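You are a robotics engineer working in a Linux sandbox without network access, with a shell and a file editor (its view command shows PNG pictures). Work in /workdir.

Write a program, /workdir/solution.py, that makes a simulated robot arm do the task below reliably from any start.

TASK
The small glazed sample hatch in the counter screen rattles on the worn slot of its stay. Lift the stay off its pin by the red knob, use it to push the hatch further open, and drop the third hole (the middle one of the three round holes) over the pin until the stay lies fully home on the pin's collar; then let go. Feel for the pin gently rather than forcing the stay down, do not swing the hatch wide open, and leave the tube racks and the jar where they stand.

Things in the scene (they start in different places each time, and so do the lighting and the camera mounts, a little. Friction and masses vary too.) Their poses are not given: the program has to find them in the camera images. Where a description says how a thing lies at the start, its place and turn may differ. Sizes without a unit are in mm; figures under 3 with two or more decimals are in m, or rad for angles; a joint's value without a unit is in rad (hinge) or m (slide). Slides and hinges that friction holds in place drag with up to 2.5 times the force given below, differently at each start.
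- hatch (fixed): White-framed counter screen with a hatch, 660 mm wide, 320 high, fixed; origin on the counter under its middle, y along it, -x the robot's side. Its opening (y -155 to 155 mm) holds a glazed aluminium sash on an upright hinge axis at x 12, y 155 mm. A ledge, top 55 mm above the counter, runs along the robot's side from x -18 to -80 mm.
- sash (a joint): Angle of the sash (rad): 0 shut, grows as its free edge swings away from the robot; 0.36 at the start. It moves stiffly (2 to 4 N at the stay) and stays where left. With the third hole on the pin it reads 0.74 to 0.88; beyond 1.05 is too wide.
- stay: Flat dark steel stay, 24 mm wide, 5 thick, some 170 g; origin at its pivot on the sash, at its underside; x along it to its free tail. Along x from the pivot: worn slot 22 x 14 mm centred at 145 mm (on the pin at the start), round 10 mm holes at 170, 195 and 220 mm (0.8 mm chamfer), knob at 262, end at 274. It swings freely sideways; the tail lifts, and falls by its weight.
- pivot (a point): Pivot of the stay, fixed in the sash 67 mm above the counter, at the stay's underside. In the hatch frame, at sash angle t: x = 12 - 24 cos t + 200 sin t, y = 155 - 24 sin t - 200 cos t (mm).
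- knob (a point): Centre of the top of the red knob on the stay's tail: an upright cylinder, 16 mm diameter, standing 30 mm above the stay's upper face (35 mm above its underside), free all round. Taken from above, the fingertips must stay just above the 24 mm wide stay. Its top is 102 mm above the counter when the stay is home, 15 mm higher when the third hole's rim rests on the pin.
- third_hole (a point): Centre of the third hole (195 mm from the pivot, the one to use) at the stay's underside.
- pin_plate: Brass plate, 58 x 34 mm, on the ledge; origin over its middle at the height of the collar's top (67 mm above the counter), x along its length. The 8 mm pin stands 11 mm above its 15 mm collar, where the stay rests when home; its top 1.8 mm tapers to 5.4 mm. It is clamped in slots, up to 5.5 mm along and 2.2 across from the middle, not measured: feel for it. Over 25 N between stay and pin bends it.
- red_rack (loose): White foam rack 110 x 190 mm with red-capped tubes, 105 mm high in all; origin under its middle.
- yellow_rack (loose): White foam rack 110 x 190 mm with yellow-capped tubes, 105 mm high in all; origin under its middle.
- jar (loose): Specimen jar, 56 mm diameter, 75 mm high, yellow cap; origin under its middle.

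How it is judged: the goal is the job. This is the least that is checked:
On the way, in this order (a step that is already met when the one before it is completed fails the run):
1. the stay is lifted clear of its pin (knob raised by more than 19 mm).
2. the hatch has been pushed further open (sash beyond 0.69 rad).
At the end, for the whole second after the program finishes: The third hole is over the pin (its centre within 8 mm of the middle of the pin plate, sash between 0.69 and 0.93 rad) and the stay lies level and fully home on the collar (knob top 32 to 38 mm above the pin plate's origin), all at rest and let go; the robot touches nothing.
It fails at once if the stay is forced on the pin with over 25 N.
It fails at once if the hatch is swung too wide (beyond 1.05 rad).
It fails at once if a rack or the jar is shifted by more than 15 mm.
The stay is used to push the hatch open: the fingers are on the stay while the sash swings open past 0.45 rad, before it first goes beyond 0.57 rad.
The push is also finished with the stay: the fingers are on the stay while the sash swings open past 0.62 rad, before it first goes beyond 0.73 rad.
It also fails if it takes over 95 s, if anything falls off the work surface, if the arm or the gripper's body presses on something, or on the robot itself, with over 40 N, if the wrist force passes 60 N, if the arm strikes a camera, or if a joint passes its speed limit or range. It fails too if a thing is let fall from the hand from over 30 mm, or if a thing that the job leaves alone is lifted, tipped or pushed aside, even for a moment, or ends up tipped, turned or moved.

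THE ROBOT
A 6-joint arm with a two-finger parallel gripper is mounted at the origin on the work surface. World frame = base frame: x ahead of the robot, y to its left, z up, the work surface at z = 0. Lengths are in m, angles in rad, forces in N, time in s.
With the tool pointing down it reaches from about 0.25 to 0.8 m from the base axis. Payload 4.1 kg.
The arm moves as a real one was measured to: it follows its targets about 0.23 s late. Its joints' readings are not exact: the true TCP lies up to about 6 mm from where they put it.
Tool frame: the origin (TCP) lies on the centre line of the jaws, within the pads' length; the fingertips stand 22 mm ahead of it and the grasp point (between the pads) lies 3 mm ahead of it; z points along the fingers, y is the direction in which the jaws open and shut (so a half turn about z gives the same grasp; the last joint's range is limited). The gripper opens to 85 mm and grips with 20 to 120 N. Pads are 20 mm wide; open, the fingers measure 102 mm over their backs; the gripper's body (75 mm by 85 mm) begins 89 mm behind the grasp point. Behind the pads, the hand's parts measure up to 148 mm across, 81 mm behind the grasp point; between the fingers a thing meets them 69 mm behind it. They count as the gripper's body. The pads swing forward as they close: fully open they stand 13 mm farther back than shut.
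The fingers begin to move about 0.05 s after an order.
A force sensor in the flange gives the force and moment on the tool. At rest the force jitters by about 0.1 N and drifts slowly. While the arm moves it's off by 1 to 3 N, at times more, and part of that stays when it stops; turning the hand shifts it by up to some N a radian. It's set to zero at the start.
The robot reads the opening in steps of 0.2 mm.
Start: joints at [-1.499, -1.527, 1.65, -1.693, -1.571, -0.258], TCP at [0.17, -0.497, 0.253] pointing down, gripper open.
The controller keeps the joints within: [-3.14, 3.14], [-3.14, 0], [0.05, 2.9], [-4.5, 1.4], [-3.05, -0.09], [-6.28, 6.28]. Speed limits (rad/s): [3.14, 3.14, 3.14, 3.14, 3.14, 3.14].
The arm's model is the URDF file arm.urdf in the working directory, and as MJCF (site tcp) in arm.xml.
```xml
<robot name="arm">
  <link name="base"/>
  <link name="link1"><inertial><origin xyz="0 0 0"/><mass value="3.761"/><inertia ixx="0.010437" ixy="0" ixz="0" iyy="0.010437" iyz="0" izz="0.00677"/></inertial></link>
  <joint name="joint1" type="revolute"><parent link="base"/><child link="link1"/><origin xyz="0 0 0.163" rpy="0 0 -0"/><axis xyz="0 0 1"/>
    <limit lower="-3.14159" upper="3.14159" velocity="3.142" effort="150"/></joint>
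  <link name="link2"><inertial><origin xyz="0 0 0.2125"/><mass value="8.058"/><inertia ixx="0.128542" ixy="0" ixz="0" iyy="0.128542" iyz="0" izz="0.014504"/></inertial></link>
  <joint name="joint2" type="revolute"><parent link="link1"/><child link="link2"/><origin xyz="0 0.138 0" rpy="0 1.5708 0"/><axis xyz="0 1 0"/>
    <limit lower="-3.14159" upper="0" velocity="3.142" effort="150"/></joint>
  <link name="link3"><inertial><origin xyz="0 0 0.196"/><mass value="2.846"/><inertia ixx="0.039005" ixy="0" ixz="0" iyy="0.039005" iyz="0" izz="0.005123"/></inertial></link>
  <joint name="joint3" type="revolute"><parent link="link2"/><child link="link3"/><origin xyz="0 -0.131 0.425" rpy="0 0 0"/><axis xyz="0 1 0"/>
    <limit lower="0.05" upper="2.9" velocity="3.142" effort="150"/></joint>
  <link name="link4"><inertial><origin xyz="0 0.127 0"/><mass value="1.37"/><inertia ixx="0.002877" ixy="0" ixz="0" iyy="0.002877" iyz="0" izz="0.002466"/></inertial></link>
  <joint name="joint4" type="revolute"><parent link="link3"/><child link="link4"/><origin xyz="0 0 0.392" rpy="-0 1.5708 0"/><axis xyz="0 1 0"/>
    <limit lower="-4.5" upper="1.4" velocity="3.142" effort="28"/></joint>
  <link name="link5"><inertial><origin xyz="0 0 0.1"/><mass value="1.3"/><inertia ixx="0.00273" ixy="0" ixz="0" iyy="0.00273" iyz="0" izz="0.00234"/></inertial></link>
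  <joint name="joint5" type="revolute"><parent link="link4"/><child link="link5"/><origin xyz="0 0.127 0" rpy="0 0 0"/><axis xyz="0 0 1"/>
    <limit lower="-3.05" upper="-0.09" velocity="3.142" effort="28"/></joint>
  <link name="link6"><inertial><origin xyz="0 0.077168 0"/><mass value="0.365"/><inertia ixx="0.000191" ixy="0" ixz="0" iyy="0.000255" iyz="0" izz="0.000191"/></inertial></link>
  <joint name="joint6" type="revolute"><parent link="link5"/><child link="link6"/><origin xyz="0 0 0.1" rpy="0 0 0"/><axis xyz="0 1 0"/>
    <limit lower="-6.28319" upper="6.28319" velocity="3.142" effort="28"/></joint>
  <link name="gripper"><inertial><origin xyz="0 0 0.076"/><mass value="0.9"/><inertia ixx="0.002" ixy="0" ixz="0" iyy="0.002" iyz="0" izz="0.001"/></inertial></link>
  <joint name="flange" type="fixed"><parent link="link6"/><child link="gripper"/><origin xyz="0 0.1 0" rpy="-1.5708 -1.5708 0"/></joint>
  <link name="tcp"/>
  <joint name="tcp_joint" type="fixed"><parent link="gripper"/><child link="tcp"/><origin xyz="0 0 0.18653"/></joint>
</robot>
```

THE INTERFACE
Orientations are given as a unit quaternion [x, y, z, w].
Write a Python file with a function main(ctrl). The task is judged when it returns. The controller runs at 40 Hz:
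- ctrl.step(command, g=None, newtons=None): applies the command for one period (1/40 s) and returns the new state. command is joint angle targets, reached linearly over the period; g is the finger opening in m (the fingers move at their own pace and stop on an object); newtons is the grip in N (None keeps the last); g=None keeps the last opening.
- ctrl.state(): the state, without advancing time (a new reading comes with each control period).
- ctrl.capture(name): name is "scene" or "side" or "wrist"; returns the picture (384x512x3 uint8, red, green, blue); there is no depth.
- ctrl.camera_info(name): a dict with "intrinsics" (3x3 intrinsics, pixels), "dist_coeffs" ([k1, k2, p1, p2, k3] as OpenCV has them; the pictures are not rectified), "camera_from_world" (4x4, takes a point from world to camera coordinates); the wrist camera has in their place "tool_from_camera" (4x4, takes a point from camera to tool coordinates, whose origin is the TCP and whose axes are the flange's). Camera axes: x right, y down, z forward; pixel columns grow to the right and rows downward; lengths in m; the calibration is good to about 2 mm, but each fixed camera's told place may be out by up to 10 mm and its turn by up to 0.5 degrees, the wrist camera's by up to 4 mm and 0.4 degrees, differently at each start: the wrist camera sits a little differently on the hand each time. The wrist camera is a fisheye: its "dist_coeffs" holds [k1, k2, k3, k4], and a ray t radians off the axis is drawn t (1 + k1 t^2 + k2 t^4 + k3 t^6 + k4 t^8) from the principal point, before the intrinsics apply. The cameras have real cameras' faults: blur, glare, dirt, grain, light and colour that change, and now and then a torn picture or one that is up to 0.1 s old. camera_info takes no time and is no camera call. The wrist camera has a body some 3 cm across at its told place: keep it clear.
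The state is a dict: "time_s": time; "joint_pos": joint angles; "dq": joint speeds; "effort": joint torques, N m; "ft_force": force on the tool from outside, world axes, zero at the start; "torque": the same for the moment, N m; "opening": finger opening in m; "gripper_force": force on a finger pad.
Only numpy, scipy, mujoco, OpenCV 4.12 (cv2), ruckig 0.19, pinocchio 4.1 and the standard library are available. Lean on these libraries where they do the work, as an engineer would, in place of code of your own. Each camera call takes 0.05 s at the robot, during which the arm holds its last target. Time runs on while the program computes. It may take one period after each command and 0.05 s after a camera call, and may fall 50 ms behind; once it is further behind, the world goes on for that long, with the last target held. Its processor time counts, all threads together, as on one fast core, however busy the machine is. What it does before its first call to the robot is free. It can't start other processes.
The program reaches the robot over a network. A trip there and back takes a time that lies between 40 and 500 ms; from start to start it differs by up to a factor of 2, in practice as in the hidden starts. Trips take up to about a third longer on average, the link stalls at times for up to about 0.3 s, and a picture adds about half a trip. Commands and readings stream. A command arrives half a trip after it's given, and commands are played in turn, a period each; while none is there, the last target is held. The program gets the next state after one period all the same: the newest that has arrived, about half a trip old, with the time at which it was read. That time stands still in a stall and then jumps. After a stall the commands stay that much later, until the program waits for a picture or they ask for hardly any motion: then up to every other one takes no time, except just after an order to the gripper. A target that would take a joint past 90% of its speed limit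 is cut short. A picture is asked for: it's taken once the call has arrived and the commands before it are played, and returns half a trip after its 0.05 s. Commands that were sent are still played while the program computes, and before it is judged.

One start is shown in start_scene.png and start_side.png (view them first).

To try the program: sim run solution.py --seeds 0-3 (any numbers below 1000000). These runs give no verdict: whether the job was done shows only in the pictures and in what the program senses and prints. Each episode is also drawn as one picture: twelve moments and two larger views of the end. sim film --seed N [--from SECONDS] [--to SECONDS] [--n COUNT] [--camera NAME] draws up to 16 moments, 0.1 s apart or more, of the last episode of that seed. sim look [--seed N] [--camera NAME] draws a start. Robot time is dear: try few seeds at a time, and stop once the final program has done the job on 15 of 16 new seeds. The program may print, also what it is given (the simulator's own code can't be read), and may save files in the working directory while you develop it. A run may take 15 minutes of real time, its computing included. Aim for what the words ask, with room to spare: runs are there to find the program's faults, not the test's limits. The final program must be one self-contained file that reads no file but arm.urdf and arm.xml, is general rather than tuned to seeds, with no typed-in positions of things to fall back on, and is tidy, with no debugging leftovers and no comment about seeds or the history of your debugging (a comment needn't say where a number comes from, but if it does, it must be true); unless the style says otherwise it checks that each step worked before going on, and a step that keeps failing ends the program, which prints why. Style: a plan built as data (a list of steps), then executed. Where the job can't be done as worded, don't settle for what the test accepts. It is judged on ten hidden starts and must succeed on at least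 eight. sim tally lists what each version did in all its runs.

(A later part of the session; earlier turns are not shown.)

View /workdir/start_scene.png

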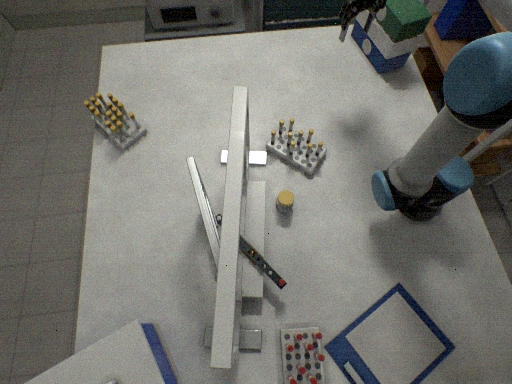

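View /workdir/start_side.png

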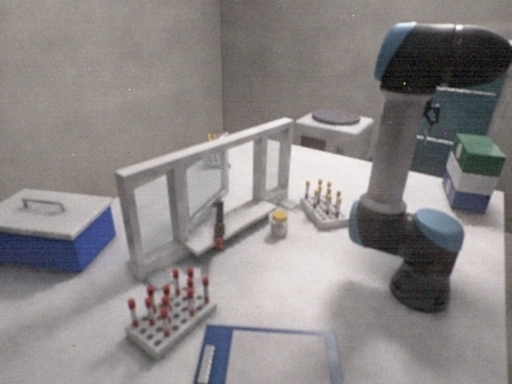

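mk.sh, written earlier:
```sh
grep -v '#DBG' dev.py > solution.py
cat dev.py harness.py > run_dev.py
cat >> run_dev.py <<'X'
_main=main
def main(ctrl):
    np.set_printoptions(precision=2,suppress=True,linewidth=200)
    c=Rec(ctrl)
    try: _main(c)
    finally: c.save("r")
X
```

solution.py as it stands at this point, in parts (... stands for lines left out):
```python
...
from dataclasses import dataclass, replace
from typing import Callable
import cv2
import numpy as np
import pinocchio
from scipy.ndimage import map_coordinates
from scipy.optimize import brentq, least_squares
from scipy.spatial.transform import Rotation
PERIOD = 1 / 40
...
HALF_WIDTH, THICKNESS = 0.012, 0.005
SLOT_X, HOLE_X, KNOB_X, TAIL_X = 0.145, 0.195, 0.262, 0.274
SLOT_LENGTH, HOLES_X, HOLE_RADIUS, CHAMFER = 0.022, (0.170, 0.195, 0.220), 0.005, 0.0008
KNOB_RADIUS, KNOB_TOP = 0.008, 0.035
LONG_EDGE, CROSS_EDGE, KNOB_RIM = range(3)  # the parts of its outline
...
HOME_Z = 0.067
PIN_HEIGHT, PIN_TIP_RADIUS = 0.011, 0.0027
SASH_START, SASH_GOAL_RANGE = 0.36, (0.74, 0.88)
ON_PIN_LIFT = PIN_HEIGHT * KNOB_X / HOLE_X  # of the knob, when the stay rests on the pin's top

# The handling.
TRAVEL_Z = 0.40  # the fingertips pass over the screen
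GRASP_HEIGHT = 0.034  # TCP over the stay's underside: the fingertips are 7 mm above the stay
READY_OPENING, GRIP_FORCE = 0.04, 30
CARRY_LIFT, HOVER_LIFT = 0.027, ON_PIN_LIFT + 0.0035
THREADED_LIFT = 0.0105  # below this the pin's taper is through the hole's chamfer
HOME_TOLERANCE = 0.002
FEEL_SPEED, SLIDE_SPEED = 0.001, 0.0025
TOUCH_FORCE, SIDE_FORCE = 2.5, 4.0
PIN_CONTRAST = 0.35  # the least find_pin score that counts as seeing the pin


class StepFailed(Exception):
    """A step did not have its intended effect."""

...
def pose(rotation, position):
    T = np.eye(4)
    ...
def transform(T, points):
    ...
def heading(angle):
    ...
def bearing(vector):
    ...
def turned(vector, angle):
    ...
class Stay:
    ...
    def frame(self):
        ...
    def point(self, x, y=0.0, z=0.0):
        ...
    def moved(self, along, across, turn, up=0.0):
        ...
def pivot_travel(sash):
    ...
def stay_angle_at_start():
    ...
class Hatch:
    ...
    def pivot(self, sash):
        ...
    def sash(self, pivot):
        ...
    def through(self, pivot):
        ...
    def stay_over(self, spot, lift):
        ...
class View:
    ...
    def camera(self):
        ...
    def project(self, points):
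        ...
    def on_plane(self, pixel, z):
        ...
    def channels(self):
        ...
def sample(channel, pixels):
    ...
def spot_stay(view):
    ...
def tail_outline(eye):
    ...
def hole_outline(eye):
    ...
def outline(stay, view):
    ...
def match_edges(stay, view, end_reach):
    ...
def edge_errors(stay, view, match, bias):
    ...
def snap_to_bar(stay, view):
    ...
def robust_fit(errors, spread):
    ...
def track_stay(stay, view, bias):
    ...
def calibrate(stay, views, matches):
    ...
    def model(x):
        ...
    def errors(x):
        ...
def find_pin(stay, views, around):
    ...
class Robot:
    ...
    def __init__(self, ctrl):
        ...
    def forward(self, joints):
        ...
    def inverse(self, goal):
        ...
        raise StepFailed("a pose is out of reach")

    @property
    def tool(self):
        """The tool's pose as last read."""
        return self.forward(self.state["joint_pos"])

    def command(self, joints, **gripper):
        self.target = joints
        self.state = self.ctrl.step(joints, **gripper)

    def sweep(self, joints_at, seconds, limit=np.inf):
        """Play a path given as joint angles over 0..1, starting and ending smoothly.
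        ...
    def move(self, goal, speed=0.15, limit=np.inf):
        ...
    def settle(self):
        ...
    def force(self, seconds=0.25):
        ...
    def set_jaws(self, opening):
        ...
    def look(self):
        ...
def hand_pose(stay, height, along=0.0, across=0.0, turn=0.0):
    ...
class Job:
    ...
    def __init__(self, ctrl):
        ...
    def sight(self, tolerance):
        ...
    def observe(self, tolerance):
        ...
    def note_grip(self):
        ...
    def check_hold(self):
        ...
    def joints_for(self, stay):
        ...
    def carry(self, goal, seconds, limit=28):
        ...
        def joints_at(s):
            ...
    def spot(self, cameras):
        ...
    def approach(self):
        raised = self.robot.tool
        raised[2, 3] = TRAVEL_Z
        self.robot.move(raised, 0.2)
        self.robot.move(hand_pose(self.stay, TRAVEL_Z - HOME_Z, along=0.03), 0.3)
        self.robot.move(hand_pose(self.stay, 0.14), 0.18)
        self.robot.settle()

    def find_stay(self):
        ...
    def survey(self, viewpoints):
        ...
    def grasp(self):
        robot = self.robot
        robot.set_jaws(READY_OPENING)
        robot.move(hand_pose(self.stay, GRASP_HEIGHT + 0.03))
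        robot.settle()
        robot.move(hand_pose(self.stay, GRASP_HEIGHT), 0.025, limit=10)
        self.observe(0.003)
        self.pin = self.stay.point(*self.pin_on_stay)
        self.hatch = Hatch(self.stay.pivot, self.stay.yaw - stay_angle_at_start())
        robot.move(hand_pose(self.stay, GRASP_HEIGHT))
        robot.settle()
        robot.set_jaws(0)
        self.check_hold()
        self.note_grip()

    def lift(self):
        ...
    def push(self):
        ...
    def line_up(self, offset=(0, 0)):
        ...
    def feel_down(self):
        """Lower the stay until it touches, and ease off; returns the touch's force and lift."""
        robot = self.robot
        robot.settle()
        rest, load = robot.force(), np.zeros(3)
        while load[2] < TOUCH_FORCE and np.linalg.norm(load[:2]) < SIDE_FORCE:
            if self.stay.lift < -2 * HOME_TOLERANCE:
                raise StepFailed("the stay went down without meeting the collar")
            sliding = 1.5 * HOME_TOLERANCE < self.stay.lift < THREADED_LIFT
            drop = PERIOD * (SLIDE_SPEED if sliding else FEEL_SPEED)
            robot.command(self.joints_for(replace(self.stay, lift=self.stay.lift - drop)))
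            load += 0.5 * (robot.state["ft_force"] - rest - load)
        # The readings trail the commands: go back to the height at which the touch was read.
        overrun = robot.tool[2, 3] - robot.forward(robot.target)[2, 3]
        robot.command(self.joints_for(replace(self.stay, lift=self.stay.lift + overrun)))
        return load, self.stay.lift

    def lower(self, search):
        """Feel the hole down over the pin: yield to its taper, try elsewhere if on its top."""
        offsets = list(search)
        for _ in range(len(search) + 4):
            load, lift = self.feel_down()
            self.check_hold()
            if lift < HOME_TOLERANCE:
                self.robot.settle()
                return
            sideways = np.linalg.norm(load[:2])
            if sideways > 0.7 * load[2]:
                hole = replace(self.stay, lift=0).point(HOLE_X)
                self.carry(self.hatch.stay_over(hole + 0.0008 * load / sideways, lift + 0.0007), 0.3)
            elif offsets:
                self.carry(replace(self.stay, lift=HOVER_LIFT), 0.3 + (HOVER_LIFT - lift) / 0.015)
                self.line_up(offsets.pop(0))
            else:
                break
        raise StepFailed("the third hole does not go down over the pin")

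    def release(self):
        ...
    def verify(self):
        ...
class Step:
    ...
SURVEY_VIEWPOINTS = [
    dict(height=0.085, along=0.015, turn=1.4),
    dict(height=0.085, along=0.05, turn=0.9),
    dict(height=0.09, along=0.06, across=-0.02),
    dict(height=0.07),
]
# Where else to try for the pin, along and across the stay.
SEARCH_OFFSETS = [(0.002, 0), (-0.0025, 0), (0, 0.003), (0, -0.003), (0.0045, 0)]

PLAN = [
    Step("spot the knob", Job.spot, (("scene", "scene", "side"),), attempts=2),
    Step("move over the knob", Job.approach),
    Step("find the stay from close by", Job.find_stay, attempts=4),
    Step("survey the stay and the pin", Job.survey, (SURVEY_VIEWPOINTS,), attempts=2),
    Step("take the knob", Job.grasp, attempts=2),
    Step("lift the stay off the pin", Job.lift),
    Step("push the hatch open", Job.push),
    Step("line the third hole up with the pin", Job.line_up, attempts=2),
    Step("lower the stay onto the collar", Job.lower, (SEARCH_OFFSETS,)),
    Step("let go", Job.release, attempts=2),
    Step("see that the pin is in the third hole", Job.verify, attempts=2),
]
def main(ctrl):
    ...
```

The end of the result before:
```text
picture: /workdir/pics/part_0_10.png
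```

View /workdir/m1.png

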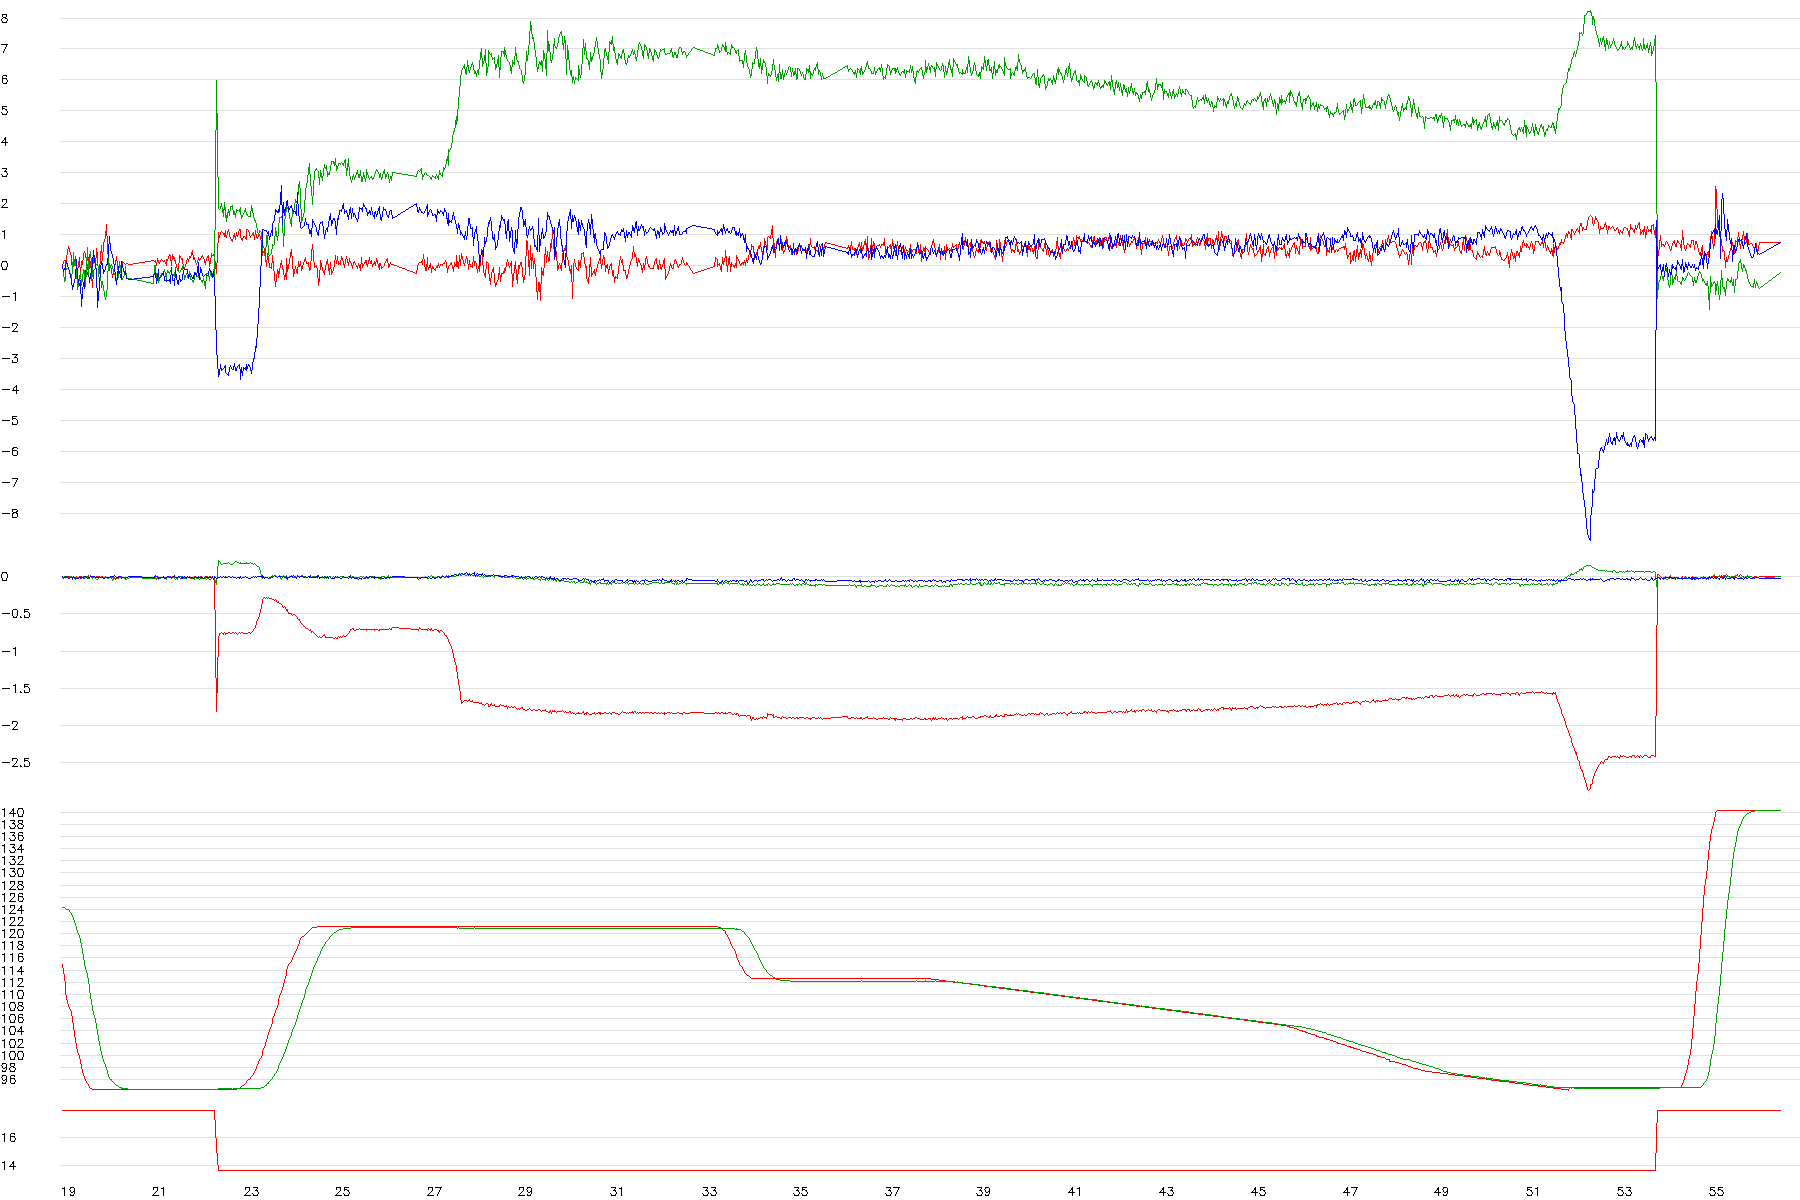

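```bash
cd /workdir; python3 - <<'E'
s=open('dev.py').read()
s=s.replace("HOME_TOLERANCE = 0.002\nFEEL_SPEED, SLIDE_SPEED = 0.001, 0.0025\nTOUCH_FORCE, SIDE_FORCE = 2.5, 4.0","HOME_TOLERANCE = 0.0025\nFEEL_SPEED, SLIDE_SPEED = 0.0007, 0.002\nTOUCH_FORCE, SIDE_FORCE = 2.0, 4.0")
s=s.replace("ON_PIN_LIFT + 0.0035","ON_PIN_LIFT + 0.003").replace("THREADED_LIFT = 0.0105","THREADED_LIFT = 0.011")
s=s.replace('''        robot.settle()
        rest, load = robot.force(), np.zeros(3)
''','''        rest, load = robot.force(), np.zeros(3)
        sag = robot.height_error
''')
s=s.replace("overrun = robot.tool[2, 3] - robot.forward(robot.target)[2, 3]","overrun = robot.height_error - sag")
s=s.replace("1.5 * HOME_TOLERANCE < self","HOME_TOLERANCE < self")
s=s.replace('''    def command(self''','''    @property
    def height_error(self):
        """How far the tool, as last read, is above its target."""
        return self.tool[2, 3] - self.forward(self.target)[2, 3]

    def command(self''')
s=s.replace('''lift + 0.0007), 0.3)
''','''lift + 0.0007), 0.3)
                self.robot.settle()
''')
open('dev.py','w').write(s)
E
sh mk.sh
i=0; for e in "(0.002,0)" "(-0.004,0)" "(0,0.0022)" "(0,-0.004)"; do i=$((i+1)); sed "s/^        self.pin = self.stay.point(\*self.pin_on_stay)/&+[*turned($e,self.stay.yaw+0.43),0]/" run_dev.py > inj$i.py; echo "== $e"; sim run inj$i.py --seeds $((14+i)) | grep -v -E "^    (fit|spot|move|find|surprise|cal|survey|take|lift)"; done
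```

View /workdir/pics/part_0_10.png

```text
== (0.002,0)
seed 15: ran (55.06 s, 0.19 s of it while the program computed)
  peaks (forces smoothed over 0.04 s; joint_speed as a share of its limit): {'wrist_N': 7.74, 'joint_speed': 0.53}
  printed:
    pin [147.75  -1.    11.  ] 0.9307950437068939
    push the hatch open 30.8083
    miss 0.08796939808144162 sash 0.7764379055931052 grip [260.35   0.23  34.17]
    line the third hole up with the pin 33.6333
    touch [ 3.01 -2.65 -0.18] 1.912192035819306 0.42020485633215143 49.275
    lower the stay onto the collar 50.8
    let go 52.4583
    final pin [194.   0.  11.] 0.9753881692886353
    see that the pin is in the third hole 53.5583
    Done: the stay lies home with its third hole on the pin.
    d/r_54_1382.pkl
seed 15 drawn, picture: /workdir/pics/film_19_15.png
1 run
== (-0.004,0)
seed 16: stopped at 95.01 s: out of time (95.01 s, 0.12 s of it while the program computed)
  peaks (forces smoothed over 0.04 s; joint_speed as a share of its limit): {'wrist_N': 8.72, 'joint_speed': 0.53}
  printed:
    pin [149.25   2.    11.  ] 0.9102241098880768
    push the hatch open 30.3417
    miss 0.42825169077340347 sash 0.8122631930342621 grip [260.85  -0.74  34.12]
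    line the third hole up with the pin 33.1583
    touch [-1.05 -0.06  2.03] 15.004348854261506 0.39236167477435524 37.9583
    miss 0.1698831480823945 sash 0.794691085182557 grip [260.89  -0.94  34.11]
    touch [-0.32  0.45  2.03] 14.408452820587339 0.3214656411001937 47.4833
    miss 0.0970391077064348 sash 0.8359783386352047 grip [260.87  -1.04  34.11]
    touch [-0.28 -0.11  2.27] 15.066012860226074 0.40152568073892336 55.525
    miss 0.03715871442986357 sash 0.8131382242772307 grip [260.89  -0.99  34.11]
    touch [-0.09  0.03  2.13] 15.168873709059365 0.36438652957221374 64.0167
    miss 0.19352026373400827 sash 0.8146338365748143 grip [261.02  -1.    34.1 ]
    touch [-0.68  0.08  2.03] 15.051793515106922 0.3173063356197714 71.925
    miss 0.04344944306668943 sash 0.7705737573453205 grip [260.98  -0.88  34.11]
    touch [-0.68  0.    2.2 ] 0.5419594891284077 0.3274723096412524 93.3833
    lower the stay onto the collar 94.9
seed 16 drawn, picture: /workdir/pics/film_20_16.png
1 run
== (0,0.0022)
seed 17: ran (63.77 s, 0.25 s of it while the program computed)
  peaks (forces smoothed over 0.04 s; joint_speed as a share of its limit): {'wrist_N': 6.97, 'joint_speed': 0.53}
  printed:
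    pin [144.75   0.75  11.  ] 0.8209863156080246
    push the hatch open 30.8083
    miss 0.03784587067729113 sash 0.8138170237436841 grip [261.     0.08  34.1 ]
    line the third hole up with the pin 33.6417
    touch [1.88 1.88 2.04] 14.167450729099338 0.5004635496121956 39.7917
    touch [2.85 2.84 0.45] 7.940719256836036 1.0907685277367074 49.5
    touch [-0.39  0.03  2.16] 0.5437894569986278 0.34557020016257045 57.925
    lower the stay onto the collar 59.475
    let go 61.1333
    final pin [195.75  -1.25  11.  ] 0.9503968358039856
    see that the pin is in the third hole 62.25
    Done: the stay lies home with its third hole on the pin.
    d/r_363_1450.pkl
seed 17 drawn, picture: /workdir/pics/film_21_17.png
1 run
== (0,-0.004)
seed 18: ran (80.96 s, 0.24 s of it while the program computed)
  peaks (forces smoothed over 0.04 s; joint_speed as a share of its limit): {'wrist_N': 10.75, 'joint_speed': 0.52}
  printed:
    pin [147.    0.5  11. ] 0.6877318620681763
    push the hatch open 30.975
    miss 0.16043073126159862 sash 0.8000364396479034 grip [259.92  -0.13  34.21]
    line the third hole up with the pin 33.7667
    touch [-0.59 -0.54  2.2 ] 15.392903327574704 0.44841614808754926 38.1
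    miss 0.05645082763100155 sash 0.7818972059537427 grip [259.92  -0.17  34.21]
    touch [-0.45 -0.05  2.12] 15.638717365370313 0.41423018588315763 45.9917
    miss 0.040111068153702245 sash 0.8250206020288231 grip [259.9   -0.19  34.21]
    touch [-0.42 -0.62  2.13] 15.20080639319435 0.3963192137071969 53.775
    miss 0.09467337371787717 sash 0.8019899447030994 grip [259.99  -0.18  34.2 ]
    touch [-1.84 -0.55  2.02] 0.4938466888403534 0.24435950935319806 75.1917
    lower the stay onto the collar 76.7167
    let go 78.3667
    final pin [196.     1.25  11.  ] 0.8548299074172974
    see that the pin is in the third hole 79.4667
    Done: the stay lies home with its third hole on the pin.
    d/r_102_1362.pkl
seed 18 drawn, picture: /workdir/pics/film_22_18.png
1 run
```

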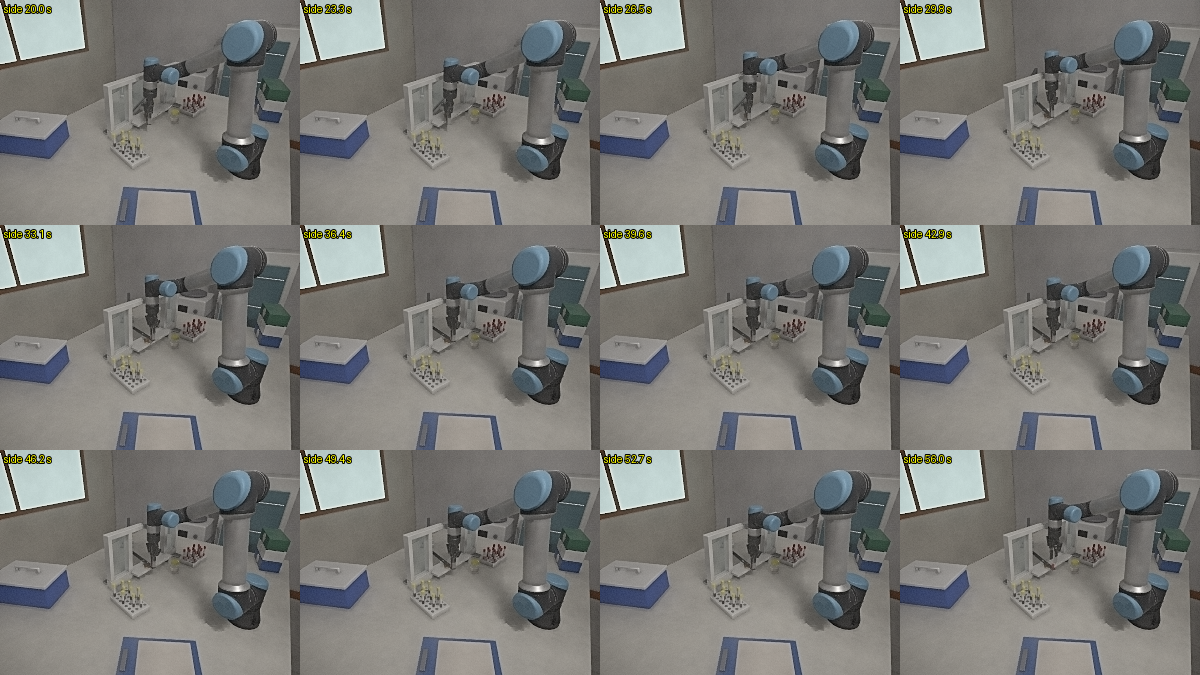

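```bash
cd /workdir; python3 - <<'E'
s=open('dev.py').read()
s=s.replace("            if lift < HOME_TOLERANCE:\n","            if lift < HOME_TOLERANCE and load[2] >= TOUCH_FORCE:\n")
s=s.replace("[(0.002, 0), (-0.0025, 0), (0, 0.003), (0, -0.003), (0.0045, 0)]","[(0.003, 0), (-0.003, 0), (0, 0.003), (0, -0.003)]")
s=s.replace('''        print("final pin",pin*1000,contrast) #DBG
        if contrast < PIN_CONTRAST or np.hypot(pin[0] - HOLE_X, pin[1]) > 0.003:
            raise StepFailed("the pin is not to be seen in the third hole")
''','''        off_centre = np.hypot(pin[0] - HOLE_X, pin[1])
        if contrast < PIN_CONTRAST or off_centre > 0.003:
            raise StepFailed("the pin is not to be seen in the third hole")
        print(f"The pin shows {off_centre * 1000:.1f} mm from the third hole's centre; "
              f"the sash is at about {self.hatch.sash(self.stay.pivot):.2f} rad.")
''')
s=s.replace('''            if lift < HOME_TOLERANCE and load[2] >= TOUCH_FORCE:
                self.robot.settle()
''','''            if lift < HOME_TOLERANCE and load[2] >= TOUCH_FORCE:
                self.robot.settle()
                print(f"The stay met the collar {lift * 1000:+.1f} mm from its height at the start.")
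''')
s=s.replace("range(len(search) + 4)","range(len(search) + 5)")
open('dev.py','w').write(s)
E
sh mk.sh; cat solution.py; e="(-0.004,0)"; sed "s/^        self.pin = self.stay.point(\*self.pin_on_stay)/&+[*turned($e,self.stay.yaw+0.43),0]/" run_dev.py > inj.py; sim run inj.py --seeds 16 | grep -E "seed|touch|peaks|The|Done|Stop"
```

```text
"""Move a hatch's stay from its worn slot to its third hole.

The overhead camera finds the knob roughly.  Several wrist pictures then fix
the stay, the pin and the wrist camera's own mounting in one fit.  The hand
takes the knob with its jaws in line with the stay, so that the camera keeps
the stay in sight, and turns with the stay as it lifts and pushes.  The hole is
lined up by eye and lowered by feel.  Units: m, rad, N, s.
"""
from dataclasses import dataclass, replace
from typing import Callable

import cv2
import numpy as np
import pinocchio
from scipy.ndimage import map_coordinates
from scipy.optimize import brentq, least_squares
from scipy.spatial.transform import Rotation

PERIOD = 1 / 40

# The stay, in its own frame: origin at the pivot's underside, x to the tail.
HALF_WIDTH, THICKNESS = 0.012, 0.005
SLOT_X, HOLE_X, KNOB_X, TAIL_X = 0.145, 0.195, 0.262, 0.274
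SLOT_LENGTH, HOLES_X, HOLE_RADIUS, CHAMFER = 0.022, (0.170, 0.195, 0.220), 0.005, 0.0008
KNOB_RADIUS, KNOB_TOP = 0.008, 0.035
LONG_EDGE, CROSS_EDGE, KNOB_RIM = range(3)  # the parts of its outline
# The pin and the sash.
HOME_Z = 0.067
PIN_HEIGHT, PIN_TIP_RADIUS = 0.011, 0.0027
SASH_START, SASH_GOAL_RANGE = 0.36, (0.74, 0.88)
ON_PIN_LIFT = PIN_HEIGHT * KNOB_X / HOLE_X  # of the knob, when the stay rests on the pin's top

# The handling.
TRAVEL_Z = 0.40  # the fingertips pass over the screen
GRASP_HEIGHT = 0.034  # TCP over the stay's underside: the fingertips are 7 mm above the stay
READY_OPENING, GRIP_FORCE = 0.04, 30
CARRY_LIFT, HOVER_LIFT = 0.027, ON_PIN_LIFT + 0.003
THREADED_LIFT = 0.011  # below this the pin's taper is through the hole's chamfer
HOME_TOLERANCE = 0.0025
FEEL_SPEED, SLIDE_SPEED = 0.0007, 0.002
TOUCH_FORCE, SIDE_FORCE = 2.0, 4.0
PIN_CONTRAST = 0.35  # the least find_pin score that counts as seeing the pin


class StepFailed(Exception):
    """A step did not have its intended effect."""


# ---------------------------------------------------------------- geometry

def pose(rotation, position):
    T = np.eye(4)
    T[:3, :3], T[:3, 3] = rotation, position
    return T


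def transform(T, points):
    return np.asarray(points) @ T[:3, :3].T + T[:3, 3]


def heading(angle):
    return np.stack([np.cos(angle), np.sin(angle)], axis=-1)


def bearing(vector):
    return np.arctan2(vector[1], vector[0])


def turned(vector, angle):
    return Rotation.from_euler("z", angle).as_matrix()[:2, :2] @ vector


@dataclass(frozen=True)
class Stay:
    """The stay's pose: its pivot, its direction to the tail, the knob's lift."""
    pivot: np.ndarray
    yaw: float
    lift: float = 0.0

    @property
    def frame(self):
        pitch = -np.arcsin(self.lift / KNOB_X)
        return pose(Rotation.from_euler("ZY", [self.yaw, pitch]).as_matrix(), self.pivot)

    def point(self, x, y=0.0, z=0.0):
        return transform(self.frame, [x, y, z])

    def moved(self, along, across, turn, up=0.0):
        """The stay shifted at its knob and turned about the knob."""
        knob = self.point(KNOB_X, 0, 0) + [*turned([along, across], self.yaw), up]
        new = replace(self, yaw=self.yaw + turn)
        return replace(new, pivot=new.pivot + knob - new.point(KNOB_X))


def pivot_travel(sash):
    """How far the pivot has moved from its start at a sash angle, in the hatch's frame."""
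    arm = np.array([-0.024, -0.2])
    return turned(arm, sash) - turned(arm, SASH_START)


def stay_angle_at_start():
    """The stay's direction in the hatch's frame, as its hole spacing and sash angles imply."""
    travel = pivot_travel(np.mean(SASH_GOAL_RANGE))
    chord = np.linalg.norm(travel)
    return bearing(travel) + np.arccos((SLOT_X ** 2 + chord ** 2 - HOLE_X ** 2) / (2 * SLOT_X * chord))


@dataclass(frozen=True)
class Hatch:
    """The hatch, given by where the pivot started and how the screen is turned."""
    start: np.ndarray
    yaw: float

    def pivot(self, sash):
        return self.start + [*turned(pivot_travel(sash), self.yaw), 0]

    def sash(self, pivot):
        chord = np.linalg.norm((pivot - self.start)[:2])
        return SASH_START + 2 * np.arcsin(chord / (2 * np.hypot(0.024, 0.2)))

    def through(self, pivot):
        """The hatch turned so that the pivot's arc passes through `pivot`."""
        return replace(self, yaw=bearing(pivot - self.start) - bearing(pivot_travel(self.sash(pivot))))

    def stay_over(self, spot, lift):
        """The stay's pose that would bring its third hole down on `spot`."""
        sash = brentq(lambda t: np.linalg.norm((spot - self.pivot(t))[:2]) - HOLE_X, SASH_START, 1.5)
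        return Stay(self.pivot(sash), bearing(spot - self.pivot(sash)) % (2 * np.pi), lift)


# ------------------------------------------------------------------ vision

@dataclass
class View:
    """A picture and the camera that took it."""
    image: np.ndarray
    info: dict
    tool: np.ndarray = None  # the tool's pose, for the wrist camera
    mount: np.ndarray = None  # the wrist camera's pose on the tool

    @property
    def camera(self):
        if self.tool is None:
            return np.linalg.inv(self.info["camera_from_world"])
        return self.tool @ self.mount

    def project(self, points):
        local = transform(np.linalg.inv(self.camera), points)
        lens = cv2 if self.tool is None else cv2.fisheye
        pixels, _ = lens.projectPoints(local.reshape(-1, 1, 3), np.zeros(3), np.zeros(3),
                                       self.info["intrinsics"], self.info["dist_coeffs"])
        return pixels.reshape(local.shape[:-1] + (2,))

    def on_plane(self, pixel, z):
        lens = cv2 if self.tool is None else cv2.fisheye
        flat = lens.undistortPoints(np.reshape(pixel, (1, 1, 2)).astype(float),
                                    self.info["intrinsics"], self.info["dist_coeffs"])
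        origin, ray = self.camera[:3, 3], self.camera[:3, :3] @ [*flat.ravel(), 1]
        return origin + ray * (z - origin[2]) / ray[2]

    def channels(self):
        """Brightness, redness and brassiness, slightly smoothed."""
        r, g, b = cv2.split(cv2.GaussianBlur(self.image.astype(np.float32), (0, 0), 0.7))
        return (r + g + b) / 3, r - g - np.abs(g - b), r - b


def sample(channel, pixels):
    """Interpolated values of a channel; NaN outside the picture."""
    return map_coordinates(channel, [pixels[..., 1], pixels[..., 0]], order=1, cval=np.nan)


def spot_stay(view):
    """Rough pose of the stay: the red blob with a dark bar leading away from it."""
    grey, red, _ = view.channels()
    mask = red > 0.2 * (view.image[..., 0] + 20.0)
    _, _, stats, centres = cv2.connectedComponentsWithStats(mask.astype(np.uint8))
    yaws = np.radians(np.arange(0, 360, 2))
    along, across = np.meshgrid(np.arange(0.02, 0.1, 0.005), [-0.02, -0.008, 0.008, 0.02])
    bars = (-heading(yaws)[:, None, None] * along[..., None]
            + heading(yaws + np.pi / 2)[:, None, None] * across[..., None])
    bars = np.pad(bars, [(0, 0)] * 3 + [(0, 1)])
    best_score, best = 0.08, None
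    for area, centre in zip(stats[1:, cv2.CC_STAT_AREA], centres[1:]):
        knob = view.on_plane(centre, HOME_Z + 0.75 * KNOB_TOP)
        scale = view.info["intrinsics"][0, 0] / np.linalg.norm(knob - view.camera[:3, 3])
        fill = area / (np.pi * (KNOB_RADIUS * scale) ** 2)
        if not (0.2 < fill < 5 and 0.25 < np.linalg.norm(knob[:2]) < 0.8):
            continue
        seen = sample(grey, view.project(bars + [*knob[:2], HOME_Z + THICKNESS]))
        beside, on = np.minimum(seen[:, 0], seen[:, 3]), np.maximum(seen[:, 1], seen[:, 2])
        score = np.nan_to_num((beside - on) / (beside + on + 5)).mean(axis=1) * min(1, fill)
        score[heading(yaws) @ knob[:2] > 0] = 0  # the tail is on the robot's side
        if score.max() > best_score:
            yaw = yaws[score.argmax()]
            best_score = score.max()
            best = Stay(np.array([*(knob[:2] - KNOB_X * heading(yaw)), HOME_Z]), yaw)
    if best is None:
        raise StepFailed("no red knob on a dark stay is in the picture")
    return best


def tail_outline(eye):
    """The tail's end, where the knob does not hide it, and the far rim of the knob's top."""
    rows = []
    for y in np.linspace(-0.010, 0.010, 11):
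        end = np.array([TAIL_X, y, THICKNESS])
        sight = end + np.outer(np.linspace(0, KNOB_TOP - THICKNESS, 8), (eye - end) / (eye - end)[2])
        if np.hypot(sight[:, 0] - KNOB_X, sight[:, 1]).min() > KNOB_RADIUS + 0.0015:
            rows.append((*end, 1, 0, 0, CROSS_EDGE))
    away = bearing([KNOB_X, 0] - eye[:2])
    for c, s in heading(away + np.linspace(-np.pi / 2, np.pi / 2, 13)):
        rows.append((KNOB_X + KNOB_RADIUS * c, KNOB_RADIUS * s, KNOB_TOP, c, s, 0, KNOB_RIM))
    return rows


def hole_outline(eye):
    """The ends of the slot and of the holes, as light comes through them."""
    rims = [(SLOT_X + side * SLOT_LENGTH / 2, y, -side, 0)
            for side in (-1, 1) for y in np.linspace(-0.004, 0.004, 6)]
    rims += [(x + HOLE_RADIUS * c, HOLE_RADIUS * s, -c, -s) for x in HOLES_X
             for c, s in heading(np.add.outer([0, np.pi], [-0.3, 0, 0.3]).ravel())]
    rows = []
    for x, y, *outward in rims:
        wall_in_sight = (eye[:2] - [x, y]) @ outward > 0
        rows.append((x, y, CHAMFER if wall_in_sight else THICKNESS - CHAMFER, *outward, 0, CROSS_EDGE))
    return rows


def outline(stay, view):
    """Points of the stay's outline, in its frame; their outward directions; their parts.

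    The tail marks the stay's place lengthwise.  When the stay is lifted, the
    fingers hide the tail, and the holes, then bright, serve instead.
    """
    eye = transform(np.linalg.inv(stay.frame), view.camera[:3, 3])
    rows = [(x, side * HALF_WIDTH, THICKNESS, 0, side, 0, LONG_EDGE)
            for side in (-1, 1) for x in np.arange(0.04, 0.25, 0.006)]
    rows = np.array(rows + (hole_outline(eye) if stay.lift > 0 else tail_outline(eye)))
    return rows[:, :3], rows[:, 3:6], rows[:, 6].astype(int)


def match_edges(stay, view, end_reach):
    """Find the picture's edge near each outline point: lengthwise, within `end_reach` pixels."""
    points, outward, parts = outline(stay, view)
    tangent = np.cross([0, 0, 1], outward)
    at, out, side = (view.project(transform(stay.frame, points + 0.001 * d))
                     for d in (0, outward, tangent))
    tangent = (side - at) / np.linalg.norm(side - at, axis=1, keepdims=True)
    normal = tangent[:, ::-1] * [1, -1]
    normal *= np.sign(np.sum(normal * (out - at), axis=1, keepdims=True))
    offsets = np.arange(-end_reach - 1, end_reach + 1.1, 0.5)
    pixels = (at[:, None, None] + normal[:, None, None] * offsets[:, None, None]
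              + tangent[:, None, None] * np.array([-1, 0, 1])[:, None])
    grey, red, _ = view.channels()
    profile = np.where(parts[:, None] == KNOB_RIM, -sample(red, pixels).mean(axis=2),
                       60 * np.log(10 + sample(grey, pixels).mean(axis=2)))
    rise = np.nan_to_num(profile[:, 2:] - profile[:, :-2])
    allowed = np.abs(offsets[2:-2]) <= np.where(parts == LONG_EDGE, 3, end_reach)[:, None]
    peak = (rise[:, 1:-1] * allowed).argmax(axis=1) + 1
    before, top, after = (rise[np.arange(len(rise)), peak + i] for i in (-1, 0, 1))
    found = (top > 3) & (top >= before) & (top >= after)
    shift = offsets[peak + 1] + 0.25 * (before - after) / np.minimum(before + after - 2 * top, -1e-6)
    edges = at + normal * shift[:, None]
    return points[found], edges[found], normal[found], parts[found]


def edge_errors(stay, view, match, bias):
    """Pixel errors; blur makes the stay look `bias[0]` and the knob `bias[1]` too small."""
    points, edges, normals, parts = match
    errors = np.sum((view.project(transform(stay.frame, points)) - edges) * normals, axis=1)
    return errors - np.where(parts == KNOB_RIM, bias[1], bias[0])


def snap_to_bar(stay, view):
    """Shift and turn the stay onto the darkest bar of its width nearby."""
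    step = 0.0005
    xs, ys = np.arange(0.04, 0.25, 0.005), np.arange(-120, 121) * step
    plane = np.stack(np.meshgrid(xs, ys, THICKNESS, indexing="ij"), -1)[:, :, 0]
    strip = sample(view.channels()[0], view.project(transform(stay.frame, plane)))
    beside, on = np.roll(strip, -4, axis=1), np.roll(strip, 4, axis=1)
    rising = np.tanh(np.nan_to_num(4 * (beside - on) / (beside + on + 5)))
    half = round(HALF_WIDTH / step)
    bar = np.roll(rising, -half, axis=1) - np.roll(rising, half, axis=1)
    across, turn = np.meshgrid(np.arange(-0.009, 0.0091, step), np.arange(-0.14, 0.14, 0.003))
    lines = across[..., None] + turn[..., None] * (xs - KNOB_X)
    best = bar[np.arange(len(xs)), np.round((lines - ys[0]) / step).astype(int)].sum(axis=-1).argmax()
    return stay.moved(0, across.flat[best], turn.flat[best])


def robust_fit(errors, spread):
    """Parameters that minimise pixel `errors`, each expected within its `spread` of zero."""
    return spread * least_squares(lambda x: np.r_[errors(x * spread), 0.7 * x], np.zeros(len(spread)),
                                  loss="cauchy", f_scale=0.6, max_nfev=20).x


def track_stay(stay, view, bias):
    """Fit the stay's place and direction to one picture; returns it and the matched edges."""
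    stay = snap_to_bar(stay, view)
    for end_reach in (4, 3, 2) if stay.lift > 0 else (10, 4, 2):
        match = match_edges(stay, view, end_reach)
        stay = stay.moved(*robust_fit(lambda x: edge_errors(stay.moved(*x), view, match, bias),
                                      np.array([0.02, 0.02, 0.2])))
    agreeing = np.bincount(match[3][np.abs(edge_errors(stay, view, match, bias)) < 1.2], minlength=3)
    if agreeing[LONG_EDGE] < 25 or agreeing[CROSS_EDGE] + agreeing[KNOB_RIM] < 8:
        raise StepFailed("the stay's outline does not fit the picture")
    return stay, match


def calibrate(stay, views, matches):
    """Fit the stay, the wrist camera's mounting and the edge bias to views from several places."""
    def model(x):
        change = pose(Rotation.from_rotvec(x[7:10]).as_matrix(), x[4:7])
        return stay.moved(*x[:4]), [replace(v, mount=v.mount @ change) for v in views], x[10:]

    def errors(x):
        fitted, seen, bias = model(x)
        return np.concatenate([edge_errors(fitted, v, m, bias) for v, m in zip(seen, matches)])

    x = robust_fit(errors, np.r_[0.02, 0.02, 0.2, 0.003, 3 * [0.002], 0.004, 0.004, 0.01, 2 * [1.0]])
    if np.mean(np.abs(errors(x)) < 1) < 0.6:
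        raise StepFailed("the wrist pictures do not agree with each other")
    return model(x)


def find_pin(stay, views, around):
    """The pin's bright flat top near stay coordinate `around`: its position and contrast."""
    grid = np.stack(np.meshgrid(around + np.arange(-0.009, 0.0091, 0.00025),
                                np.arange(-0.0045, 0.0046, 0.00025), PIN_HEIGHT), -1).reshape(-1, 3)
    ring = np.pad(heading(np.linspace(0, 2 * np.pi, 16, endpoint=False)), [(0, 0), (0, 1)])
    score = np.zeros(len(grid))
    for view in views:
        grey, _, brass = view.channels()
< truncated lines 333-376 >
...     return self.forward(self.state["joint_pos"])

    @property
    def height_error(self):
        """How far the tool, as last read, is above its target."""
        return self.tool[2, 3] - self.forward(self.target)[2, 3]

    def command(self, joints, **gripper):
        self.target = joints
        self.state = self.ctrl.step(joints, **gripper)

    def sweep(self, joints_at, seconds, limit=np.inf):
        """Play a path given as joint angles over 0..1, starting and ending smoothly.

        Stops if the force on the tool changes by more than `limit`.
        """
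        before = self.state["ft_force"]
        for t in np.linspace(0, 1, max(2, round(seconds / PERIOD)) + 1)[1:]:
            self.command(joints_at(t ** 3 * (10 - 15 * t + 6 * t * t)))
            if np.linalg.norm(self.state["ft_force"] - before) > limit:
                self.command(np.array(self.state["joint_pos"]))
                raise StepFailed(f"the hand met more than {limit} N on its way")

    def move(self, goal, speed=0.15, limit=np.inf):
        """Move in joint space, at about `speed` on average."""
        start, end = self.target, self.inverse(goal)
        length = np.linalg.norm(goal[:3, 3] - self.forward(start)[:3, 3])
        seconds = max(0.5, length / speed, np.abs(end - start).max() / 0.9)
        self.sweep(lambda s: start + s * (end - start), seconds, limit)

    def settle(self):
        """Hold the target until the arm is there, or as near as its load lets it come."""
        for waited in np.arange(0, 4, PERIOD):
            self.command(self.target)
            error = np.abs(self.state["joint_pos"] - self.target).max()
            if error < (3e-4 if waited < 1.5 else 3e-3):
                return
        raise StepFailed("the arm does not reach its target")

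    def force(self, seconds=0.25):
        """The mean force on the tool over a pause."""
        readings = []
        for _ in range(round(seconds / PERIOD)):
            self.command(self.target)
            readings.append(self.state["ft_force"])
        return np.mean(readings, axis=0)

    def set_jaws(self, opening):
        """Order an opening and wait until the fingers stand still; returns where."""
        self.command(self.target, g=opening, newtons=GRIP_FORCE)
        openings = []
        for _ in range(round(3 / PERIOD)):
            self.command(self.target)
            openings.append(self.state["opening"])
            gripping = opening == 0 and self.state["gripper_force"] > GRIP_FORCE / 2
            there = gripping or abs(openings[-1] - opening) < 0.002
            if there and len(openings) > 12 and np.ptp(openings[-12:]) < 0.0003:
                break
        return openings[-1]

    def look(self):
        self.settle()
        image = self.ctrl.capture("wrist")
        self.command(self.target)
        return View(image, self.lens, self.tool, self.mount)


def hand_pose(stay, height, along=0.0, across=0.0, turn=0.0):
    """Tool pose over the knob: jaws in line with the stay, camera away from the screen."""
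    rotation = Rotation.from_euler("ZX", [np.pi / 2 + turn, np.pi]).as_matrix()
    return stay.frame @ pose(rotation, [KNOB_X + along, across, height])


# ------------------------------------------------------------------- steps

class Job:
    """The steps of the task, and what they have learnt so far."""

    def __init__(self, ctrl):
        self.robot = Robot(ctrl)
        self.stay = None  # the stay's present pose
        self.bias = np.array([0.0, 1.0])  # pixels, see edge_errors
        self.sightings = []  # wrist views of the untouched stay, with their matched edges
        self.pin_on_stay = None  # the pin's top in the frame of the untouched stay
        self.pin = None  # the same in the world
        self.hatch = None
        self.grip = None  # the tool's target in the frame of the held stay

    def sight(self, tolerance):
        """A wrist view, the stay fitted to it within `tolerance` of where expected, its edges."""
        for _ in range(3):
            view = self.robot.look()
            try:
                stay, match = track_stay(self.stay, view, self.bias)
            except StepFailed as failure:
                reason = str(failure)
                continue
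            surprise = np.linalg.norm(stay.point(HOLE_X) - self.stay.point(HOLE_X))
            if surprise < tolerance:
                return view, stay, match
            reason = f"the stay is {surprise * 1000:.1f} mm from where it should be"
        raise StepFailed(reason)

    def observe(self, tolerance):
        """Update the stay's pose, and the hand's hold on it, from a new picture."""
        view, self.stay, _ = self.sight(tolerance)
        self.note_grip()
        return view

    def note_grip(self):
        self.grip = np.linalg.inv(self.stay.frame) @ self.robot.forward(self.robot.target)

    def check_hold(self):
        if not 0.010 < self.robot.state["opening"] < 0.019:
            raise StepFailed("the knob is not between the fingers")

    def joints_for(self, stay):
        """Joint angles that hold the stay in a pose, which becomes its present pose."""
        self.stay = stay
        return self.robot.inverse(stay.frame @ self.grip)

    def carry(self, goal, seconds, limit=28):
        """Take the held stay to `goal`, its pivot following the sash's arc."""
        start, hatch = self.stay, self.hatch
        first, last = hatch.sash(start.pivot), hatch.sash(goal.pivot)
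        off_arc = start.pivot - hatch.pivot(first), goal.pivot - hatch.pivot(last)

        def joints_at(s):
            pivot = hatch.pivot(first + s * (last - first)) + (1 - s) * off_arc[0] + s * off_arc[1]
            return self.joints_for(Stay(pivot, start.yaw + s * (goal.yaw - start.yaw),
                                        start.lift + s * (goal.lift - start.lift)))

        self.robot.sweep(joints_at, seconds, limit)

    def spot(self, cameras):
        """Find the knob roughly, with the first fixed camera that shows it."""
        ctrl = self.robot.ctrl
        for name in cameras:
            try:
                self.stay = spot_stay(View(ctrl.capture(name), ctrl.camera_info(name)))
                return
            except StepFailed as failure:
                reason = str(failure)
        raise StepFailed(reason)

    def approach(self):
        raised = self.robot.tool
        raised[2, 3] = TRAVEL_Z
        self.robot.move(raised, 0.2)
        self.robot.move(hand_pose(self.stay, TRAVEL_Z - HOME_Z, along=0.03), 0.3)
        self.robot.move(hand_pose(self.stay, 0.14), 0.18)
        self.robot.settle()

    def find_stay(self):
        view = self.robot.look()
        stay, match = track_stay(spot_stay(view), view, self.bias)
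        if np.linalg.norm(stay.point(KNOB_X) - self.stay.point(KNOB_X)) > 0.06:
            raise StepFailed("the fixed camera and the wrist camera disagree about the knob")
        self.stay, self.sightings = stay, [(view, match)]

    def survey(self, viewpoints):
        """Fix the stay, the pin and the camera's mounting from several viewpoints."""
        missed = 0
        for viewpoint in viewpoints:
            self.robot.move(hand_pose(self.stay, **viewpoint))
            try:
                view, _, match = self.sight(0.02)
                self.sightings.append((view, match))
            except StepFailed:
                missed += 1
                if missed > 1:
                    raise
        stay, views, bias = calibrate(self.stay, *zip(*self.sightings))
        self.pin_on_stay, contrast = find_pin(stay, views, SLOT_X)
        if contrast < PIN_CONTRAST:
            raise StepFailed("the pin is not to be seen in the slot")
        self.stay, self.bias, self.robot.mount = stay, bias, views[0].mount

    def grasp(self):
        robot = self.robot
        robot.set_jaws(READY_OPENING)
        robot.move(hand_pose(self.stay, GRASP_HEIGHT + 0.03))
        robot.settle()
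        robot.move(hand_pose(self.stay, GRASP_HEIGHT), 0.025, limit=10)
        self.observe(0.003)
        self.pin = self.stay.point(*self.pin_on_stay)
        self.hatch = Hatch(self.stay.pivot, self.stay.yaw - stay_angle_at_start())
        robot.move(hand_pose(self.stay, GRASP_HEIGHT))
        robot.settle()
        robot.set_jaws(0)
        self.check_hold()
        self.note_grip()

    def lift(self):
        self.carry(replace(self.stay, lift=CARRY_LIFT), 2, limit=15)
        self.observe(0.003)  # seen from the side, a stay left behind would be 8 mm off
        self.check_hold()

    def push(self):
        goal = self.hatch.stay_over(self.pin, CARRY_LIFT)
        sash = self.hatch.sash(goal.pivot)
        if not SASH_GOAL_RANGE[0] - 0.05 < sash < SASH_GOAL_RANGE[1] + 0.05:
            raise StepFailed(f"the pin as found would need a sash angle of {sash:.2f} rad")
        self.carry(goal, 4.5, limit=22)
        self.observe(0.009)
        self.check_hold()
        self.hatch = self.hatch.through(self.stay.pivot)

    def line_up(self, offset=(0, 0)):
        """Bring the hole just over the pin, or `offset` along and across the stay from it."""
        aim = self.pin + [*turned(offset, self.stay.yaw), 0]
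        for _ in range(3):
            goal = self.hatch.stay_over(aim, HOVER_LIFT)
            if (goal.pivot - self.stay.pivot)[:2] @ heading(goal.yaw) > 0.0006:
                # The arm gives under the sash's drag: always arrive pushing.
                self.carry(self.hatch.stay_over(aim + [*0.005 * heading(goal.yaw), 0], HOVER_LIFT), 0.7)
            self.carry(goal, 0.9)
            self.observe(0.006)
            self.hatch = self.hatch.through(self.stay.pivot)
            miss = np.linalg.norm((replace(self.stay, lift=0).point(HOLE_X) - aim)[:2])
            if miss < 0.0006:
                return
        if miss > 0.002:
            raise StepFailed("the third hole does not come over the pin")

    def feel_down(self):
        """Lower the stay until it touches, and ease off; returns the touch's force and lift."""
        robot = self.robot
        rest, load = robot.force(), np.zeros(3)
        sag = robot.height_error
        while load[2] < TOUCH_FORCE and np.linalg.norm(load[:2]) < SIDE_FORCE:
            if self.stay.lift < -2 * HOME_TOLERANCE:
                raise StepFailed("the stay went down without meeting the collar")
            sliding = HOME_TOLERANCE < self.stay.lift < THREADED_LIFT
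            drop = PERIOD * (SLIDE_SPEED if sliding else FEEL_SPEED)
            robot.command(self.joints_for(replace(self.stay, lift=self.stay.lift - drop)))
            load += 0.5 * (robot.state["ft_force"] - rest - load)
        # The readings trail the commands: go back to the height at which the touch was read.
        overrun = robot.height_error - sag
        robot.command(self.joints_for(replace(self.stay, lift=self.stay.lift + overrun)))
        return load, self.stay.lift

    def lower(self, search):
        """Feel the hole down over the pin: yield to its taper, try elsewhere if on its top."""
        offsets = list(search)
        for _ in range(len(search) + 5):
            load, lift = self.feel_down()
            self.check_hold()
            if lift < HOME_TOLERANCE and load[2] >= TOUCH_FORCE:
                self.robot.settle()
                print(f"The stay met the collar {lift * 1000:+.1f} mm from its height at the start.")
                return
            sideways = np.linalg.norm(load[:2])
            if sideways > 0.7 * load[2]:
                hole = replace(self.stay, lift=0).point(HOLE_X)
                self.carry(self.hatch.stay_over(hole + 0.0008 * load / sideways, lift + 0.0007), 0.3)
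                self.robot.settle()
            elif offsets:
                self.carry(replace(self.stay, lift=HOVER_LIFT), 0.3 + (HOVER_LIFT - lift) / 0.015)
                self.line_up(offsets.pop(0))
            else:
                break
        raise StepFailed("the third hole does not go down over the pin")

    def release(self):
        if self.robot.set_jaws(READY_OPENING) < READY_OPENING - 0.003:
            raise StepFailed("the fingers do not open")
        self.stay = replace(self.stay, lift=0)
        self.robot.move(hand_pose(self.stay, 0.08), 0.05)

    def verify(self):
        view = self.observe(0.003)
        pin, contrast = find_pin(self.stay, [view], HOLE_X)
        off_centre = np.hypot(pin[0] - HOLE_X, pin[1])
        if contrast < PIN_CONTRAST or off_centre > 0.003:
            raise StepFailed("the pin is not to be seen in the third hole")
        print(f"The pin shows {off_centre * 1000:.1f} mm from the third hole's centre; "
              f"the sash is at about {self.hatch.sash(self.stay.pivot):.2f} rad.")


# -------------------------------------------------------------------- plan

@dataclass(frozen=True)
class Step:
    name: str
    action: Callable
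    arguments: tuple = ()
    attempts: int = 1


SURVEY_VIEWPOINTS = [
    dict(height=0.085, along=0.015, turn=1.4),
    dict(height=0.085, along=0.05, turn=0.9),
    dict(height=0.09, along=0.06, across=-0.02),
    dict(height=0.07),
]
# Where else to try for the pin, along and across the stay.
SEARCH_OFFSETS = [(0.003, 0), (-0.003, 0), (0, 0.003), (0, -0.003)]

PLAN = [
    Step("spot the knob", Job.spot, (("scene", "scene", "side"),), attempts=2),
    Step("move over the knob", Job.approach),
    Step("find the stay from close by", Job.find_stay, attempts=4),
    Step("survey the stay and the pin", Job.survey, (SURVEY_VIEWPOINTS,), attempts=2),
    Step("take the knob", Job.grasp, attempts=2),
    Step("lift the stay off the pin", Job.lift),
    Step("push the hatch open", Job.push),
    Step("line the third hole up with the pin", Job.line_up, attempts=2),
    Step("lower the stay onto the collar", Job.lower, (SEARCH_OFFSETS,)),
    Step("let go", Job.release, attempts=2),
    Step("see that the pin is in the third hole", Job.verify, attempts=2),
]


def main(ctrl):
    job = Job(ctrl)
    for step in PLAN:
        for attempt in range(1, step.attempts + 1):
            try:
                step.action(job, *step.arguments)
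                break
            except StepFailed as failure:
                print(f"{step.name}, attempt {attempt}: {failure}")
        else:
            print(f"Stopped: could not {step.name}.")
            return
    print("Done: the stay lies home with its third hole on the pin.")
seed 16: ran (65.19 s, 0.23 s of it while the program computed)
  peaks (forces smoothed over 0.04 s; joint_speed as a share of its limit): {'wrist_N': 8.97, 'joint_speed': 0.53}
    touch [-0.95 -0.09  2.34] 15.003791811841655 0.42680463235450494 37.95
    touch [-0.14 -0.23  2.06] 0.547615618464744 0.31562843897758874 59.3917
    The stay met the collar +0.5 mm from its height at the start.
    The pin shows 1.3 mm from the third hole's centre; the sash is at about 0.79 rad.
    Done: the stay lies home with its third hole on the pin.
seed 16 drawn, picture: /workdir/pics/film_23_16.png
```

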